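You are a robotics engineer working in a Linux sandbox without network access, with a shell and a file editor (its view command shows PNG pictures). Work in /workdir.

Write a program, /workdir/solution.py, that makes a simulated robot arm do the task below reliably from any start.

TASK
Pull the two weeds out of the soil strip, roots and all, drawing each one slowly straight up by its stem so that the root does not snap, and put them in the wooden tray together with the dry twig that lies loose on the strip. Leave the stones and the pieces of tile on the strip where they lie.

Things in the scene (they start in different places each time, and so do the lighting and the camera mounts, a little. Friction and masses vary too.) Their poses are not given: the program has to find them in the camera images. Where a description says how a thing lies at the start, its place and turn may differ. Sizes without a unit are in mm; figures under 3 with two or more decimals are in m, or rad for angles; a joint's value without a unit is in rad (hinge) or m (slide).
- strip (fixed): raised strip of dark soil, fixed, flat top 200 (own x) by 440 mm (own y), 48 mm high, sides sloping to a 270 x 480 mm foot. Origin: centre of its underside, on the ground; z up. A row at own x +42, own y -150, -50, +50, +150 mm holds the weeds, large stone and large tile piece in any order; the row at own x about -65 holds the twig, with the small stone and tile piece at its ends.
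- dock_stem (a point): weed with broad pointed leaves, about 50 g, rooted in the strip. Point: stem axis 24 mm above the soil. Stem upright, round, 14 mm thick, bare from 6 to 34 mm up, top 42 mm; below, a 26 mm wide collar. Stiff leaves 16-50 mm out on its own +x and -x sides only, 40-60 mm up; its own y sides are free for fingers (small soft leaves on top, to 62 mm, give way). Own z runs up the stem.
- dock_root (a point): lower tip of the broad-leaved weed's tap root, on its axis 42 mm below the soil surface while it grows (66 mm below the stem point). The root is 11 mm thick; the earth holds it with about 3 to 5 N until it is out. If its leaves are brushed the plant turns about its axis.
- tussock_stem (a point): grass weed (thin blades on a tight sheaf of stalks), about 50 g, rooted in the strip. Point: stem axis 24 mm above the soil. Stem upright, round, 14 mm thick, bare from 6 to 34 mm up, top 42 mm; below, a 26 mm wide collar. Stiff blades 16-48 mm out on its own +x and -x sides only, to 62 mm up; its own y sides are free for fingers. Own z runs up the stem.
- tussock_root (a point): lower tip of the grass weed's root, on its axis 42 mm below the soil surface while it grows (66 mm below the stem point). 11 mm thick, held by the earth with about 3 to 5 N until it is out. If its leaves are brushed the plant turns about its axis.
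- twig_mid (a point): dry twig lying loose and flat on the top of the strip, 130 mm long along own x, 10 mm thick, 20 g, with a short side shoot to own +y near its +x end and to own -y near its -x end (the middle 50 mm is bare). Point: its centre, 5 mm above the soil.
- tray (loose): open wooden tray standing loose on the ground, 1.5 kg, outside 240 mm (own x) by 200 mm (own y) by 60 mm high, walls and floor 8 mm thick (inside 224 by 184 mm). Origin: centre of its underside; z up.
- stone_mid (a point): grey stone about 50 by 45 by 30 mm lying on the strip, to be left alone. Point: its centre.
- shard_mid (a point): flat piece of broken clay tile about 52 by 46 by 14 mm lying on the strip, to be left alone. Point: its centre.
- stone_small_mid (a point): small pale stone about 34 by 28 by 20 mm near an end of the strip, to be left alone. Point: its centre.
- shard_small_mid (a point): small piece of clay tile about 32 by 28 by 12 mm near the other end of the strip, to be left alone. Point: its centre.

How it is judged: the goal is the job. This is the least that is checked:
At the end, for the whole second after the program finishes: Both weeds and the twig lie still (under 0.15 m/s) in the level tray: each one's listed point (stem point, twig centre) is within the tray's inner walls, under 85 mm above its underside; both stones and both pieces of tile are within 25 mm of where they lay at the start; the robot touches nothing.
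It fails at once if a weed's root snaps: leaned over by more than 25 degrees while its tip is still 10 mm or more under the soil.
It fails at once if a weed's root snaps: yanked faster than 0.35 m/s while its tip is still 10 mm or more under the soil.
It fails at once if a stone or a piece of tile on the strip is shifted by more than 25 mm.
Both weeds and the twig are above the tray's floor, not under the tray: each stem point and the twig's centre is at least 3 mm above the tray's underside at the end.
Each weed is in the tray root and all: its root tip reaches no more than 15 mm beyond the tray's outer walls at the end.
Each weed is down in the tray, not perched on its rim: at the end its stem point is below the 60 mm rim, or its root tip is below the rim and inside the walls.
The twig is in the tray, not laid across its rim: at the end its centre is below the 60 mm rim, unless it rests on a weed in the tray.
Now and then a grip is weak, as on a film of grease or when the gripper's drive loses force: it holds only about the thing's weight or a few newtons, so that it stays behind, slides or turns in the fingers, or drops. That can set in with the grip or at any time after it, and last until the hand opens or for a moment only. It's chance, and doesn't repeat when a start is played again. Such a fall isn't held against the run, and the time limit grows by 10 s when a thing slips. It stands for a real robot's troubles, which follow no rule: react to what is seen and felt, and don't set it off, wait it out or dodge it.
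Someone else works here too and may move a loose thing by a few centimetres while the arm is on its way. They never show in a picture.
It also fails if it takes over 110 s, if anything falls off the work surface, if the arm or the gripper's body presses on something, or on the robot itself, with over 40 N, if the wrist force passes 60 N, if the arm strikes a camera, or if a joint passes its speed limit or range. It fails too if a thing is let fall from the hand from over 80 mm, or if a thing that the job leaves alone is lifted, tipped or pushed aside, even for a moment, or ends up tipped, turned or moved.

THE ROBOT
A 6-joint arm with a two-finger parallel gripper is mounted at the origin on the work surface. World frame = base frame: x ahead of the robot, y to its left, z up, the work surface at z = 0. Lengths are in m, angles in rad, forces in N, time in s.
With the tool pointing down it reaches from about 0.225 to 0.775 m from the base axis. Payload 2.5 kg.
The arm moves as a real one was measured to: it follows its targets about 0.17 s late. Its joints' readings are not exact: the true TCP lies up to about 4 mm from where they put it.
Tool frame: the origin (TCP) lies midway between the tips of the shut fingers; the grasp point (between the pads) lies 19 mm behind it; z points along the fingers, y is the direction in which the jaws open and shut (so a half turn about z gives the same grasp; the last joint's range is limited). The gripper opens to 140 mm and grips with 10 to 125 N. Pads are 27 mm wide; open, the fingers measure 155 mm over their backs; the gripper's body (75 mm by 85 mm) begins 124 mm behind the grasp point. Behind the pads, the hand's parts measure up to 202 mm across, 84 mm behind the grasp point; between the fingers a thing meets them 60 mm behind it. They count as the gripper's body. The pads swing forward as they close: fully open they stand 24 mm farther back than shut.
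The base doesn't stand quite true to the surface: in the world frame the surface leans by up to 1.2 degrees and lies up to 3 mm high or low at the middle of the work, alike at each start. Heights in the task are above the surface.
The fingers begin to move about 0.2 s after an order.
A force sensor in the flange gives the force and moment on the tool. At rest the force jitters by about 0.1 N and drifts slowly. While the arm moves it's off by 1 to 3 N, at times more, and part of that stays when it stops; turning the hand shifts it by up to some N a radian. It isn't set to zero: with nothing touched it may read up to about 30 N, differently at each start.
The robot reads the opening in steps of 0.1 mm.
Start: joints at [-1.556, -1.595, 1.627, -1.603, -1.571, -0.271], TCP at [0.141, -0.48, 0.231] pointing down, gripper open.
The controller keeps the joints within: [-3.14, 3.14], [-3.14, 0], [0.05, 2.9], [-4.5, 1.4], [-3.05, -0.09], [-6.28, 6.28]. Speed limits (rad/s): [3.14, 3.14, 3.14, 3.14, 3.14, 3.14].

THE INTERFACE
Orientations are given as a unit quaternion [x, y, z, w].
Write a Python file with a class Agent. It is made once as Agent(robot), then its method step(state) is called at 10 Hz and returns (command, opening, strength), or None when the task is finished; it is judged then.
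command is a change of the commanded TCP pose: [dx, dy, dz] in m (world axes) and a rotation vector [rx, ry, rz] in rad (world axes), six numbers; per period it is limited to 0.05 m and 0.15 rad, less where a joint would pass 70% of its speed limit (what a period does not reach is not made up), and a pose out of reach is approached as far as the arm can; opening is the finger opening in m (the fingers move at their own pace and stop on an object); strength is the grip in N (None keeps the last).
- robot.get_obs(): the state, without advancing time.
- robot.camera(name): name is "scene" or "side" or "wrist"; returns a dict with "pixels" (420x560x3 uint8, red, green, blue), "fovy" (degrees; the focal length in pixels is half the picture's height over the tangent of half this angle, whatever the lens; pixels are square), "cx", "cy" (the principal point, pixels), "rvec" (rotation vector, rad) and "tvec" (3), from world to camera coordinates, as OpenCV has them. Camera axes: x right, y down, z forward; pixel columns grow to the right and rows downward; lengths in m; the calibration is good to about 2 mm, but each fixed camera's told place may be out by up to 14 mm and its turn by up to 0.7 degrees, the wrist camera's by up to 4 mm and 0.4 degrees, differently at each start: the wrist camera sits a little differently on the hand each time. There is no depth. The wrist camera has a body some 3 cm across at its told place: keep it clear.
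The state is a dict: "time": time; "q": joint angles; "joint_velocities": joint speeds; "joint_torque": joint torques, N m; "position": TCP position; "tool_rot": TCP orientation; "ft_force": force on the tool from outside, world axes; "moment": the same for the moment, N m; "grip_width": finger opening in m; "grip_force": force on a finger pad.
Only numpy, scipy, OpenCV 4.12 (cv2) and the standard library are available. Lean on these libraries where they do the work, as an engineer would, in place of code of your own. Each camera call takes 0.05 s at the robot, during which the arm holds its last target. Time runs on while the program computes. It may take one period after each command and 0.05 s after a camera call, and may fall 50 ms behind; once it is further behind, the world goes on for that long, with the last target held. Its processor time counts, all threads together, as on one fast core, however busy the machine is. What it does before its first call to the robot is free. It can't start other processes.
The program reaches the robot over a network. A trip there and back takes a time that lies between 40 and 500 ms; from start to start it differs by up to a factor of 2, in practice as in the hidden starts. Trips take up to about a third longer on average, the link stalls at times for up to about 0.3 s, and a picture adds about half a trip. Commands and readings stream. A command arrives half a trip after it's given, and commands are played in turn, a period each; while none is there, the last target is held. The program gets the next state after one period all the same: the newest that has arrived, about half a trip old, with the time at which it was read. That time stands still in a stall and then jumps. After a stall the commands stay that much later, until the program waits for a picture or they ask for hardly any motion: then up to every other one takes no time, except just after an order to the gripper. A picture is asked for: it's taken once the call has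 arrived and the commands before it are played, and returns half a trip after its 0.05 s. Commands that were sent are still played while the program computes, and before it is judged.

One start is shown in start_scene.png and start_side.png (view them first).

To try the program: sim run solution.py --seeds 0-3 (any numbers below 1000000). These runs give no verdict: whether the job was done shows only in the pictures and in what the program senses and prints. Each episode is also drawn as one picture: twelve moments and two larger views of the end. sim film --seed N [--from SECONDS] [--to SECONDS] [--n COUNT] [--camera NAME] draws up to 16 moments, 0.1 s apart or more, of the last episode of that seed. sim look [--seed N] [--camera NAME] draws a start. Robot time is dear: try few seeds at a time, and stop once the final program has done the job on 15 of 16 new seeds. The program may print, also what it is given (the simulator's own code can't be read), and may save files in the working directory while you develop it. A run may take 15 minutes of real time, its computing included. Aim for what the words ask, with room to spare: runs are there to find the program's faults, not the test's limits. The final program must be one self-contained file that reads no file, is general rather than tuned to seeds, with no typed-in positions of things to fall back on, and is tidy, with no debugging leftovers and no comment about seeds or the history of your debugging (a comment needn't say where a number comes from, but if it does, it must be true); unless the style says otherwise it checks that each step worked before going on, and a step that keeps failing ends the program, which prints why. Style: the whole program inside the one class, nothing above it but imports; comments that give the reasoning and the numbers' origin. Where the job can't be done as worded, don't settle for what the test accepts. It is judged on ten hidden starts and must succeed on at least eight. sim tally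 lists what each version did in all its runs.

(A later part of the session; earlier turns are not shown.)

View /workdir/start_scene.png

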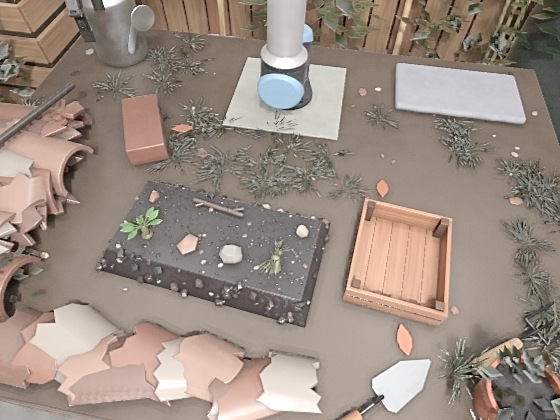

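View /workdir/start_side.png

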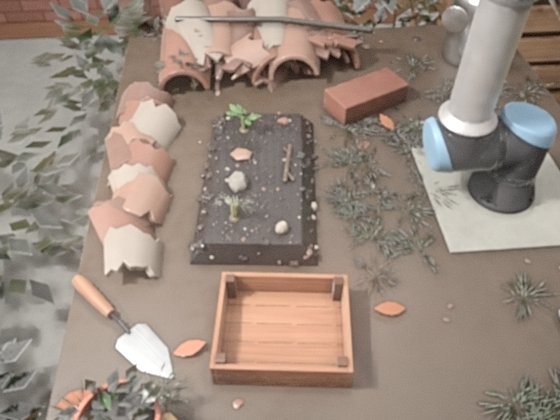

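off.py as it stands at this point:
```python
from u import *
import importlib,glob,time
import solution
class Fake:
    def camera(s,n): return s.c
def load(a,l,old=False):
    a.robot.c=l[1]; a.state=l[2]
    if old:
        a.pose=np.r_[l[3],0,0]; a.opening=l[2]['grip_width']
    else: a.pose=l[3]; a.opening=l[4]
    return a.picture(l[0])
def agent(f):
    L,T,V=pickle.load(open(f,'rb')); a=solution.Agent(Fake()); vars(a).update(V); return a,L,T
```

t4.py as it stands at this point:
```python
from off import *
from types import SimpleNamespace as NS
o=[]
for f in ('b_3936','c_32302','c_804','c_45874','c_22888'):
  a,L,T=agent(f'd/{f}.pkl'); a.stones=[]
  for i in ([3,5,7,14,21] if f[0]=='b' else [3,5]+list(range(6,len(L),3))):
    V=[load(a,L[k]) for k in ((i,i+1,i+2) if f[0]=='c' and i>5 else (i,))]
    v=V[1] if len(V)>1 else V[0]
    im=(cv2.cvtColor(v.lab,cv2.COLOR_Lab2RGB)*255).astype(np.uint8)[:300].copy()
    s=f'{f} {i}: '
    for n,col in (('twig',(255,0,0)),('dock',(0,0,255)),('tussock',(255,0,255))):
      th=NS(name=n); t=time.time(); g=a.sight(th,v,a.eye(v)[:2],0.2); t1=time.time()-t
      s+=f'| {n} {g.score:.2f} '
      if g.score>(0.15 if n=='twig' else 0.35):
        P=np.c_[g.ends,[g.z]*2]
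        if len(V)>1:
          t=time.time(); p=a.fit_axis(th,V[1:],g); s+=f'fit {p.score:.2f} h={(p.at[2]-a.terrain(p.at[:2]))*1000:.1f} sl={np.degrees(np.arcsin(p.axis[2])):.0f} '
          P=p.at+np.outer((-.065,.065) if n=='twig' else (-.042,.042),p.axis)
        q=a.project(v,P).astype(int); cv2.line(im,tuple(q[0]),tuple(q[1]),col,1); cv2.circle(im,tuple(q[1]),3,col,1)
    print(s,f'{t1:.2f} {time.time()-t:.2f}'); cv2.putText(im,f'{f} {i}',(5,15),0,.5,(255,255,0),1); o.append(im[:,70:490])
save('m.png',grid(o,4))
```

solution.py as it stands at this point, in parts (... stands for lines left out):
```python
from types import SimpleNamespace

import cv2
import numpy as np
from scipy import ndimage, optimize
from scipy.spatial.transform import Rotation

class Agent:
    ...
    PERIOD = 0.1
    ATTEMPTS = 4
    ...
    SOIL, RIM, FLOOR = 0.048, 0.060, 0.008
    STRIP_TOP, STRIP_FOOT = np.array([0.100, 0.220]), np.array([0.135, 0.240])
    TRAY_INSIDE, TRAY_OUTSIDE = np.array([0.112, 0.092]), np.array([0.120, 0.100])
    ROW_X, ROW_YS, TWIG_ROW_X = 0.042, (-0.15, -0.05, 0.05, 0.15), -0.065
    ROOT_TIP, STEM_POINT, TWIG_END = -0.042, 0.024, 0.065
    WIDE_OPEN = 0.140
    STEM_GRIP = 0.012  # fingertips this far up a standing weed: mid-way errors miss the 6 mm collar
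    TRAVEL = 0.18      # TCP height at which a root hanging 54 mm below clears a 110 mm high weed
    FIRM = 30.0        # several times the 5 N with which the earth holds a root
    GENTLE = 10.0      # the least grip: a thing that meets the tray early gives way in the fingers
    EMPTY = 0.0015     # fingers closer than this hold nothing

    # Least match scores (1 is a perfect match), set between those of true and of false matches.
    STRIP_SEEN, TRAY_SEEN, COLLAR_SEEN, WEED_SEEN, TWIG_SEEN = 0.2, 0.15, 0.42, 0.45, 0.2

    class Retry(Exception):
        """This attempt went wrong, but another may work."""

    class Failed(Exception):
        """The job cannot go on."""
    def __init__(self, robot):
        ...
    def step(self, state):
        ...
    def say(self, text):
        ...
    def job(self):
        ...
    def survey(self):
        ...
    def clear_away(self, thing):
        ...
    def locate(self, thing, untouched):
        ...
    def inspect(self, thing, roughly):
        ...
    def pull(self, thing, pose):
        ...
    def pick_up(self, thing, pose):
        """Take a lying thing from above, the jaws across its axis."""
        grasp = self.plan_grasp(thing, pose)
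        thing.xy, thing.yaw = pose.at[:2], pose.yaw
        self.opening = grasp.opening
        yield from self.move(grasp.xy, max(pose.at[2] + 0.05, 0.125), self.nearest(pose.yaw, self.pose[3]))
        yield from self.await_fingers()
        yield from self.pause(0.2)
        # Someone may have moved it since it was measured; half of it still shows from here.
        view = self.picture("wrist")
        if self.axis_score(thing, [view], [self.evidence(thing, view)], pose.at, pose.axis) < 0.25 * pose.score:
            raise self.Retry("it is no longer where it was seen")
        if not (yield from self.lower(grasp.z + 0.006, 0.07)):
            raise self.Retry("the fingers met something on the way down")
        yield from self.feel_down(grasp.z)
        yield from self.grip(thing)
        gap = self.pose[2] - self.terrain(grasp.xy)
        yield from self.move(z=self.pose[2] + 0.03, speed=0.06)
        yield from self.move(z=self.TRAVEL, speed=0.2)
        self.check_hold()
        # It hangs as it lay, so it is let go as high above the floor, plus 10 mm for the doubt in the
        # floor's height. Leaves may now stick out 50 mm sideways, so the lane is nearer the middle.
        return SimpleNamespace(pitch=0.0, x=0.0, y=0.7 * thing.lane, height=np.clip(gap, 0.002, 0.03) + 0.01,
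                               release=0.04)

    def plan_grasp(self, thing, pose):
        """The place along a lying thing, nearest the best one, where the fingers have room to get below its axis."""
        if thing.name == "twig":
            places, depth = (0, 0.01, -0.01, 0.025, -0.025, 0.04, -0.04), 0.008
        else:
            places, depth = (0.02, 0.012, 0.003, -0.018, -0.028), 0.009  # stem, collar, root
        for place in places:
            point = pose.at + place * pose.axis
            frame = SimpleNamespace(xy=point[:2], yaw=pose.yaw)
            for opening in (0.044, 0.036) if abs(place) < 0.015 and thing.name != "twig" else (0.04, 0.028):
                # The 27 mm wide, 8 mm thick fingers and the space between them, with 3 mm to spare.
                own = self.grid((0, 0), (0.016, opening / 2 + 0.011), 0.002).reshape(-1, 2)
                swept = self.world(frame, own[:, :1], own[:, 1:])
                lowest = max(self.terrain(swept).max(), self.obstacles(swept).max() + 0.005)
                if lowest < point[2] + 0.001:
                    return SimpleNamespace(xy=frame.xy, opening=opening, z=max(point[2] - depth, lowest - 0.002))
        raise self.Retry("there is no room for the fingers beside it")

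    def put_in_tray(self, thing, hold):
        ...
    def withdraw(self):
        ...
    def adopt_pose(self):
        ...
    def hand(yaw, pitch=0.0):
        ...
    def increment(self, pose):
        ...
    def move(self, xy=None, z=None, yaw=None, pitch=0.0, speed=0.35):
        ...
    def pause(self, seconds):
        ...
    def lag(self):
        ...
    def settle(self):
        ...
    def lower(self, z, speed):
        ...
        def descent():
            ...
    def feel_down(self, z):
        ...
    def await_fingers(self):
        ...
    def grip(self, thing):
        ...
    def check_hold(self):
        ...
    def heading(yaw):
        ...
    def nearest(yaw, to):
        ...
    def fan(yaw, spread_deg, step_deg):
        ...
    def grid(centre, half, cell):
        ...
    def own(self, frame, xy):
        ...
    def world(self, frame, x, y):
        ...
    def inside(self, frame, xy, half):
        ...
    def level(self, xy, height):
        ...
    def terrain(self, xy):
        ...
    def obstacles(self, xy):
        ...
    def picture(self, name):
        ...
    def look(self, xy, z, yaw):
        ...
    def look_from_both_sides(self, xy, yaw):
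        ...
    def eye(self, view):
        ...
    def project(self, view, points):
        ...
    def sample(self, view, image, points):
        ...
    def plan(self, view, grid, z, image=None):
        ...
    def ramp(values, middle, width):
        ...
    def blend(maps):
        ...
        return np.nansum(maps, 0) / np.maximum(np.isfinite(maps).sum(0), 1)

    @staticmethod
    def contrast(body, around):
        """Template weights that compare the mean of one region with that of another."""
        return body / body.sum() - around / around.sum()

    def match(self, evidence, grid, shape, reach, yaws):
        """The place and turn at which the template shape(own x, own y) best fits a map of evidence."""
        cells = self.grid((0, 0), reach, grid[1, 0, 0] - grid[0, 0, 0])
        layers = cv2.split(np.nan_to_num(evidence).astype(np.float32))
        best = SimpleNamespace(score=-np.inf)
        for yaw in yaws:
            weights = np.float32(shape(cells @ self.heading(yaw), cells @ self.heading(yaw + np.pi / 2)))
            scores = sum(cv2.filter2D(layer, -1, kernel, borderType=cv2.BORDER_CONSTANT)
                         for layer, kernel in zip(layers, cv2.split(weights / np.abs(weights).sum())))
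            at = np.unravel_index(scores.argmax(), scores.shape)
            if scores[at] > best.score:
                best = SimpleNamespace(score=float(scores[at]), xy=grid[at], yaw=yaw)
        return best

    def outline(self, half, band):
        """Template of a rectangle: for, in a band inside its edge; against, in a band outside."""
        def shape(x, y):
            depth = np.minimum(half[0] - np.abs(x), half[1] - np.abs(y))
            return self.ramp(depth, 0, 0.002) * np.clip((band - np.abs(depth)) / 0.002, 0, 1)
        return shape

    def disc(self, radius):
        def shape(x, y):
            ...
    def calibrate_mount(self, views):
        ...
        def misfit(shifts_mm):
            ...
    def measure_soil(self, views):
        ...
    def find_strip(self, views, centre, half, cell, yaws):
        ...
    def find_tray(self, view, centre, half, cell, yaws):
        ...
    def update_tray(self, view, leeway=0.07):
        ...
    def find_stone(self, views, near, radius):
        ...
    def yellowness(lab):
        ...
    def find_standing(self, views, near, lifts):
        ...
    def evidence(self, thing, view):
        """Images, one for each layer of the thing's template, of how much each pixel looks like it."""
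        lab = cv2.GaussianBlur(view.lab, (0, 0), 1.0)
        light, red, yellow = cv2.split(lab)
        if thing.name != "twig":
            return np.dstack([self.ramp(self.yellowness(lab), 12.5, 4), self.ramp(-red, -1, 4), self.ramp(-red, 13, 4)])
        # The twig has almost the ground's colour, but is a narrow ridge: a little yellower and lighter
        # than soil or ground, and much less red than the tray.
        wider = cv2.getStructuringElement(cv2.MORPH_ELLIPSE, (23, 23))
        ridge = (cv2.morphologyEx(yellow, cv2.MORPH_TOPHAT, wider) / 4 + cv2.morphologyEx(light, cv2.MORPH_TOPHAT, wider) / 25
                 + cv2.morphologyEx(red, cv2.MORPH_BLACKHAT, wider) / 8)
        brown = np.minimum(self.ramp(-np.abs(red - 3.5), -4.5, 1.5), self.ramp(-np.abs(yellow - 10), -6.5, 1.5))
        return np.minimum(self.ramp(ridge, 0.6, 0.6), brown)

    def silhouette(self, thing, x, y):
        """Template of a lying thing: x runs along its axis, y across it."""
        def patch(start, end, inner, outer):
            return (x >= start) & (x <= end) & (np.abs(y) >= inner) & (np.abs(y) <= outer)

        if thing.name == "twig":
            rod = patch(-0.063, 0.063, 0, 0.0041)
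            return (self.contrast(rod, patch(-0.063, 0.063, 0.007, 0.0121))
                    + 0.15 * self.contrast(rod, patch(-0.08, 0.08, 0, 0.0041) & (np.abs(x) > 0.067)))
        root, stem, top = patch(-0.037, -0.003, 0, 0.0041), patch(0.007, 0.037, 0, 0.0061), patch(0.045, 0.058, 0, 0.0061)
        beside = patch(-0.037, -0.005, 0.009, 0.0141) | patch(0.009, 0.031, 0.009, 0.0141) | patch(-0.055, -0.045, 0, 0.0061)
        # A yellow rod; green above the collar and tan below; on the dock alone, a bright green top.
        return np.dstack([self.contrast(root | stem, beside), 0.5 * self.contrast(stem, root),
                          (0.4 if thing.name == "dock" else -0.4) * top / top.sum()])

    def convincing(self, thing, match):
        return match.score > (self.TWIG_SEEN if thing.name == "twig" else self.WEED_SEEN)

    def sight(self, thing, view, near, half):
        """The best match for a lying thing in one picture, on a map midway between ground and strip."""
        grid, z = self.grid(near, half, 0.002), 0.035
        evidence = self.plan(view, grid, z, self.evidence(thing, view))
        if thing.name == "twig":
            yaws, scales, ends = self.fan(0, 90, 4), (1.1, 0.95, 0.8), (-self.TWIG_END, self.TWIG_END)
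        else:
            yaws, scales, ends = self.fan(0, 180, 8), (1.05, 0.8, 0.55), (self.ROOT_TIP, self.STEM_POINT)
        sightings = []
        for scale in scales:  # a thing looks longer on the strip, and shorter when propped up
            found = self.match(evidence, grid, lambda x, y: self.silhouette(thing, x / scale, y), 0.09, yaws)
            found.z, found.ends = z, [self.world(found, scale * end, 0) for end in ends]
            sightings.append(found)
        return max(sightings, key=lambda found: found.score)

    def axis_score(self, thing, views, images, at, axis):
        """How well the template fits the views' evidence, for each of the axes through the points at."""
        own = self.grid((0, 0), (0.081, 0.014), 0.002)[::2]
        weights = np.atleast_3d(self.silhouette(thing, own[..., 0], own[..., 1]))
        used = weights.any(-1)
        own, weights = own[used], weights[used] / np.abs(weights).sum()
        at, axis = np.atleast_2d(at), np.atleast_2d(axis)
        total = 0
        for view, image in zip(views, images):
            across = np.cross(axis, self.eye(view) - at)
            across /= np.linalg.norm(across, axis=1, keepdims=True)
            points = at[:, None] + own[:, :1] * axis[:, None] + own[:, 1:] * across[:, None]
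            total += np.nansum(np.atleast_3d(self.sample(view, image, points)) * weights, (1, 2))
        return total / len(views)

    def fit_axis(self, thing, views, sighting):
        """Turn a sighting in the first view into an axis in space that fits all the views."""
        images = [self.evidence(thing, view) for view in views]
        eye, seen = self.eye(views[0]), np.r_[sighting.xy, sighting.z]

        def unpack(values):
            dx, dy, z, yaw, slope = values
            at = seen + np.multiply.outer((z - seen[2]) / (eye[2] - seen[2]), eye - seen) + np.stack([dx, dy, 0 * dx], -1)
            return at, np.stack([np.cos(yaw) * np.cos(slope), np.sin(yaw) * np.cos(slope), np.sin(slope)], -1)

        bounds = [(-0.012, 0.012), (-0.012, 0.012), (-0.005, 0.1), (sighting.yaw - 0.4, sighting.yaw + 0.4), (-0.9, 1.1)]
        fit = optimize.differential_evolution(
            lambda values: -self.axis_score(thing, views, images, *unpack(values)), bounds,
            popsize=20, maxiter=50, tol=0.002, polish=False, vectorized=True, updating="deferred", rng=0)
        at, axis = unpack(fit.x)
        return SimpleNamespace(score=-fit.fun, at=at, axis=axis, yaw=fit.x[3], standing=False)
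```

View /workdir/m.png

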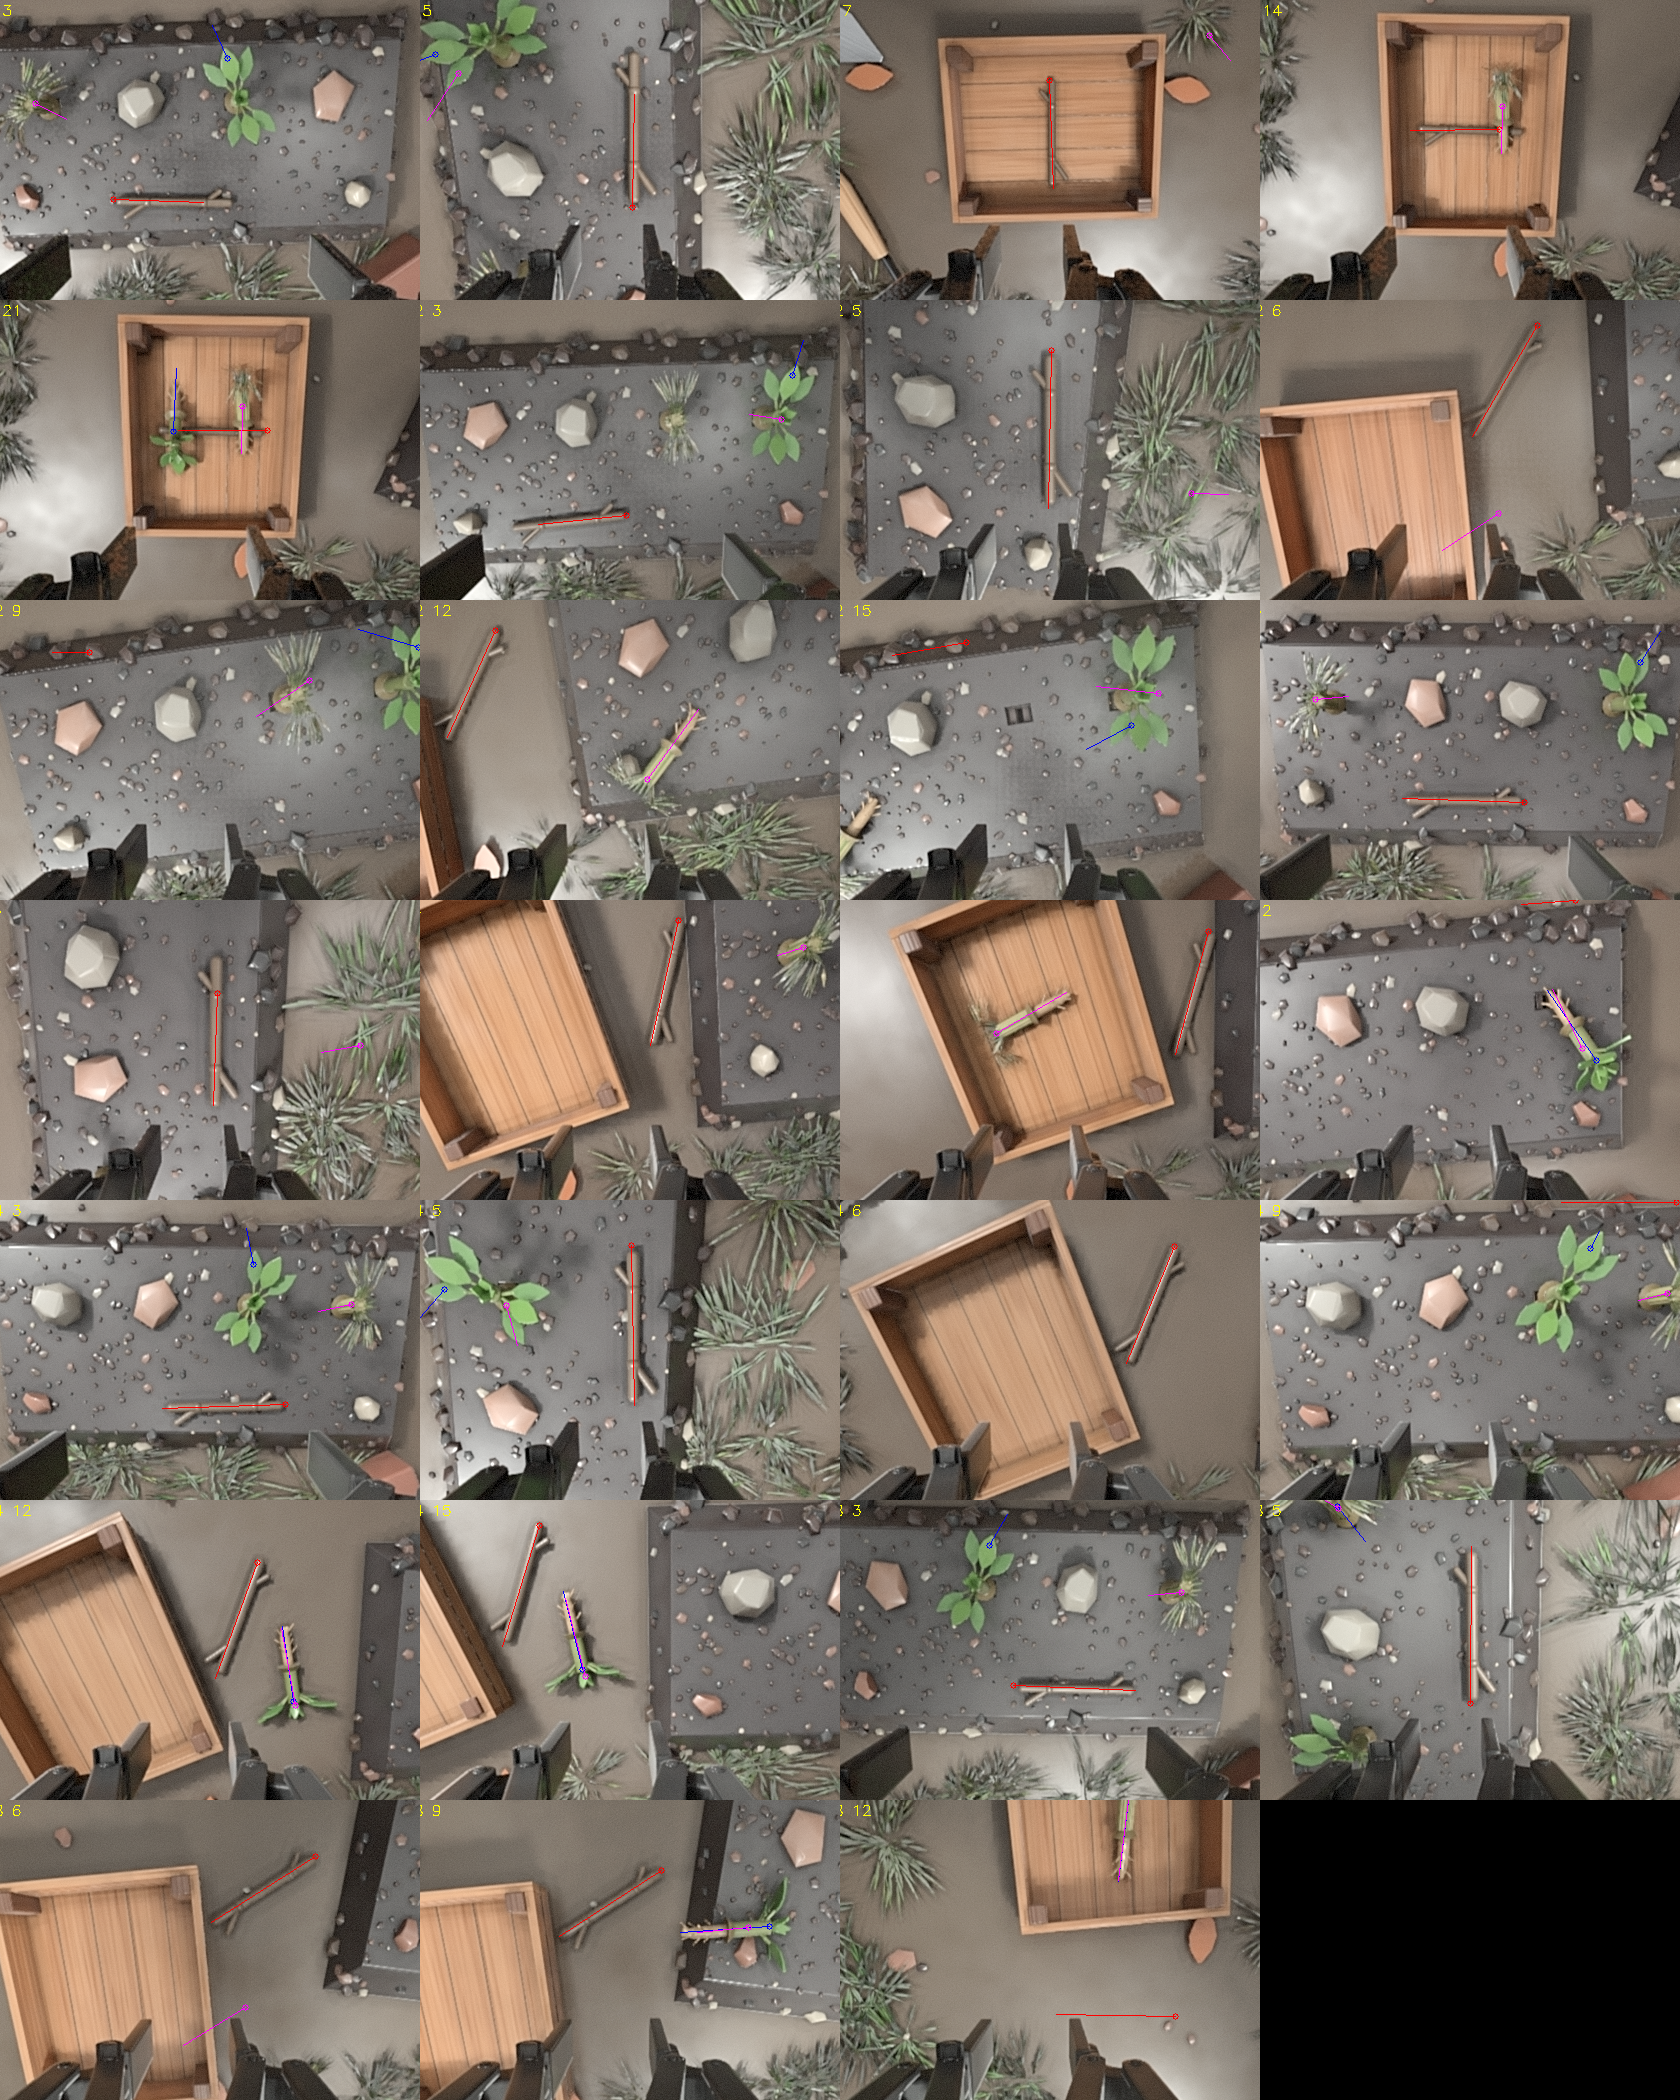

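```bash
cd /workdir; cat > ed.py <<'E'
def edit(pairs,f='solution.py'):
    s=open(f).read()
    for a,b in pairs:
        if isinstance(a,tuple):
            i=s.index(a[0]); j=s.index(a[1],i); s=s[:i]+b+s[j:]
        else:
            assert s.count(a)==1,(s.count(a),a); s=s.replace(a,b)
    open(f,'w').write(s)
E
python3 - <<'E'
from ed import edit
edit([
(("    def match(self","    def outline("),'''    def matches(self, evidence, grid, shape, reach, yaws, scales=(1.0,)):
        """Places, best first and 25 mm apart, where the template shape(own x, own y) fits a map of evidence.

        The template is tried at each yaw, and stretched along its x by each scale.
        """
        cells = self.grid((0, 0), reach, grid[1, 0, 0] - grid[0, 0, 0])
        layers = cv2.split(np.nan_to_num(evidence).astype(np.float32))
        trials, scores = list(itertools.product(yaws, scales)), []
        for yaw, scale in trials:
            weights = np.float32(shape(cells @ self.heading(yaw) / scale, cells @ self.heading(yaw + np.pi / 2)))
            scores.append(sum(cv2.filter2D(layer, -1, kernel, borderType=cv2.BORDER_CONSTANT)
                              for layer, kernel in zip(layers, cv2.split(weights / np.abs(weights).sum()))))
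        best, trial = np.max(scores, 0), np.argmax(scores, 0)
        while True:
            at = np.unravel_index(best.argmax(), best.shape)
            yaw, scale = trials[trial[at]]
            yield SimpleNamespace(score=float(best[at]), xy=grid[at], yaw=yaw, scale=scale)
            best[np.linalg.norm(grid - grid[at], axis=-1) < 0.025] = -1

    def match(self, *arguments):
        return next(self.matches(*arguments))

'''),
("from types import","import itertools\nfrom types import"),
("""            return np.dstack([self.ramp(self.yellowness(lab), 12.5, 4), self.ramp(-red, -1, 4), self.ramp(-red, 13, 4)])
""","""            return np.dstack([self.ramp(self.yellowness(lab), 12.5, 4), self.ramp(-red, -1, 4)])
"""),
(("        wider = cv2.getS","        brown = np.min"),'''        wider = cv2.getStructuringElement(cv2.MORPH_ELLIPSE, (23, 23))
        shares = np.pad(lab / np.float32([25, -8, 4]), ((23, 23), (23, 23), (0, 0)), "edge")
        ridge = cv2.morphologyEx(shares, cv2.MORPH_TOPHAT, wider)[23:-23, 23:-23].sum(-1)
'''),
("        light, red, yellow = cv2.split(lab)\n","        red, yellow = lab[..., 1], lab[..., 2]\n"),
("+ 0.15 * self.contrast","+ 0.3 * self.contrast"),
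(("        root, stem, top = patch","    def convincing"),'''        root, stem = patch(-0.037, -0.003, 0, 0.0041), patch(0.007, 0.037, 0, 0.0061)
        beside = patch(-0.037, -0.005, 0.009, 0.0141) | patch(0.009, 0.031, 0.009, 0.0141) | patch(-0.055, -0.045, 0, 0.0061)
        # A yellow rod, green above the collar and tan below it.
        return np.dstack([self.contrast(root, beside) + self.contrast(stem, beside), self.contrast(stem, root)])

'''),
(("        grid, z = self.grid(near, half, 0.002), 0.035","    def axis_score"),'''        grid, z = self.grid(near, half, 0.002), 0.035
        evidence = self.plan(view, grid, z, self.evidence(thing, view))
        shape = functools.partial(self.silhouette, thing)
        # A thing looks longer up on the strip, and shorter when it is propped up.
        if thing.name == "twig":
            found = self.match(evidence, grid, shape, 0.09, self.fan(0, 90, 4), (1.06, 0.92))
            ends = (-self.TWIG_END, self.TWIG_END)
        else:
            ends = (self.ROOT_TIP, self.STEM_POINT)
            for found in self.matches(evidence, grid, shape, 0.06, self.fan(0, 180, 10), (1.05, 0.85, 0.6)):
                # The small leaves on top tell the weeds apart: only the dock's are a strong green.
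                top = self.grid(self.world(found, 0.05 * found.scale, 0), 0.012, 0.002)
                found.green = np.percentile(np.nan_to_num(-self.plan(view, top, z)[..., 1]), 85)
                if (found.green > 14) == (thing.name == "dock") or not self.convincing(thing, found):
                    break
        found.z, found.ends = z, [self.world(found, found.scale * end, 0) for end in ends]
        return found

'''),
("import itertools\n","import functools\nimport itertools\n"),
("bounds = [(-0.012, 0.012), (-0.012, 0.012),","bounds = [(-0.018, 0.018), (-0.018, 0.018),"),
("0.42, 0.45, 0.2","0.42, 0.68, 0.42"),
("            point = pose.at + place * pose.axis\n","            point = pose.at + place * pose.axis\n            point[2] = max(point[2], self.terrain(point[:2]) + 0.005)  # nothing is thinner than 10 mm\n"),
("grasp.z + 0.006","grasp.z + 0.008"),
])
E
sed -i "s/s+=f'| {n} {g.score:.2f} '/s+=f'| {n} {g.score:.2f} g{getattr(g,\"green\",0):.0f} '/; s/(0.15 if n=='twig' else 0.35)/(0.35 if n=='twig' else 0.6)/" t4.py; python3 t4.py
cat > t5.py <<'E'
from off import *
for f,ids in (('c_32302',(9,12,15)),('c_804',(12,)),('c_45874',(9,12,15))):
  a,L,T=agent(f'd/{f}.pkl')
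  V=[load(a,L[k]) for k in (2,3,4)]
  S=sorted((a.find_standing(V,a.world(a.strip,.042,y),[0]) for y in a.ROW_YS),key=lambda s:-s.score)
  print([(round(s.score,2),round(s.green)) for s in S])
  for i in ids:
    V=[load(a,L[k]) for k in (i+1,i+2)]
    for s in S[:2]:
      if np.linalg.norm(a.eye(load(a,L[i]))[:2]-s.xy)<.05:
        w=a.find_standing(V,s.xy,np.arange(0,.043,.002)); print(f,i,round(w.score,2),(w.xy-s.xy)*1000,(w.z-s.z)*1000,w.yaw-s.yaw)
E
python3 t5.py
```

View /workdir/m.png

```text
b_3936 3: | twig 0.76 g0 | dock 0.48 g26 | tussock 0.48 g26  0.43 0.43
b_3936 5: | twig 0.79 g0 | dock 0.51 g20 | tussock 0.51 g20  0.44 0.44
b_3936 7: | twig 0.78 g0 | dock 0.37 g4 | tussock 0.37 g4  0.45 0.45
b_3936 14: | twig 0.63 g0 | dock 0.55 g-1 | tussock 0.81 g3  0.47 0.47
b_3936 21: | twig 0.47 g0 | dock 0.78 g19 | tussock 0.80 g3  0.43 0.43
c_32302 3: | twig 0.82 g0 | dock 0.45 g20 | tussock 0.45 g20  0.42 0.42
c_32302 5: | twig 0.85 g0 | dock 0.35 g5 | tussock 0.35 g5  0.43 0.43
c_32302 6: | twig 0.59 g0 fit 0.59 h=2.4 sl=0 | dock 0.28 g0 | tussock 0.28 g0  0.42 0.42
c_32302 9: | twig 0.25 g0 | dock 0.50 g22 | tussock 0.50 g22  0.42 0.42
c_32302 12: | twig 0.67 g0 fit 0.36 h=-6.7 sl=4 | dock 0.59 g2 | tussock 0.87 g8 fit 0.91 h=12.6 sl=15  0.42 0.09
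c_32302 15: | twig 0.30 g0 | dock 0.44 g21 | tussock 0.44 g21  0.42 0.42
c_804 3: | twig 0.78 g0 | dock 0.52 g5 | tussock 0.52 g5  0.42 0.42
c_804 5: | twig 0.81 g0 | dock 0.37 g8 | tussock 0.37 g8  0.42 0.42
c_804 6: | twig 0.56 g0 fit 0.53 h=3.6 sl=1 | dock 0.58 g6 | tussock 0.58 g6  0.43 0.43
c_804 9: | twig 0.58 g0 fit 0.58 h=4.9 sl=-1 | dock 0.59 g3 | tussock 0.71 g2 fit 0.71 h=15.7 sl=1  0.43 0.12
c_804 12: | twig 0.31 g0 | dock 0.92 g21 fit 0.90 h=12.4 sl=34 | tussock 0.49 g6  0.44 0.44
c_45874 3: | twig 0.77 g0 | dock 0.51 g25 | tussock 0.51 g25  0.43 0.43
c_45874 5: | twig 0.81 g0 | dock 0.49 g25 | tussock 0.49 g25  0.43 0.43
c_45874 6: | twig 0.60 g0 fit 0.57 h=1.7 sl=-0 | dock 0.31 g0 | tussock 0.31 g0  0.42 0.42
c_45874 9: | twig 0.28 g0 | dock 0.55 g8 | tussock 0.55 g8  0.42 0.42
c_45874 12: | twig 0.60 g0 fit 0.60 h=3.1 sl=0 | dock 0.94 g15 fit 0.93 h=8.9 sl=-0 | tussock 0.50 g13  0.42 0.42
c_45874 15: | twig 0.64 g0 fit 0.59 h=4.9 sl=-1 | dock 0.93 g18 fit 0.91 h=9.7 sl=2 | tussock 0.56 g-0  0.43 0.43
c_22888 3: | twig 0.79 g0 | dock 0.46 g6 | tussock 0.46 g6  0.42 0.42
c_22888 5: | twig 0.82 g0 | dock 0.42 g5 | tussock 0.42 g5  0.44 0.44
c_22888 6: | twig 0.72 g0 fit 0.72 h=2.9 sl=0 | dock 0.35 g-2 | tussock 0.35 g-2  0.43 0.43
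c_22888 9: | twig 0.75 g0 fit 0.72 h=3.6 sl=1 | dock 0.80 g18 fit 0.87 h=10.4 sl=12 | tussock 0.59 g9  0.45 0.45
c_22888 12: | twig 0.22 g0 | dock 0.40 g5 | tussock 0.77 g0 fit 0.80 h=13.7 sl=33  0.44 0.10
[(0.78, 0), (0.73, 4), (0.15, 0), (0.11, -2)]
c_32302 9 0.78 [1. 0.] 9.977447326687921 0.01839857700596248
c_32302 15 0.58 [-25.  -1.] -0.05984112928988233 0.00607610672212195
[(0.78, -1), (0.64, 3), (0.15, -1), (0.09, -2)]
c_804 12 0.57 [-23. -22.] 13.995155370724724 -0.019952199064027454
[(0.8, 0), (0.68, 4), (0.15, -1), (0.12, -2)]
c_45874 9 0.7 [3. 0.] 10.049863969490264 -0.020586171922389485
```

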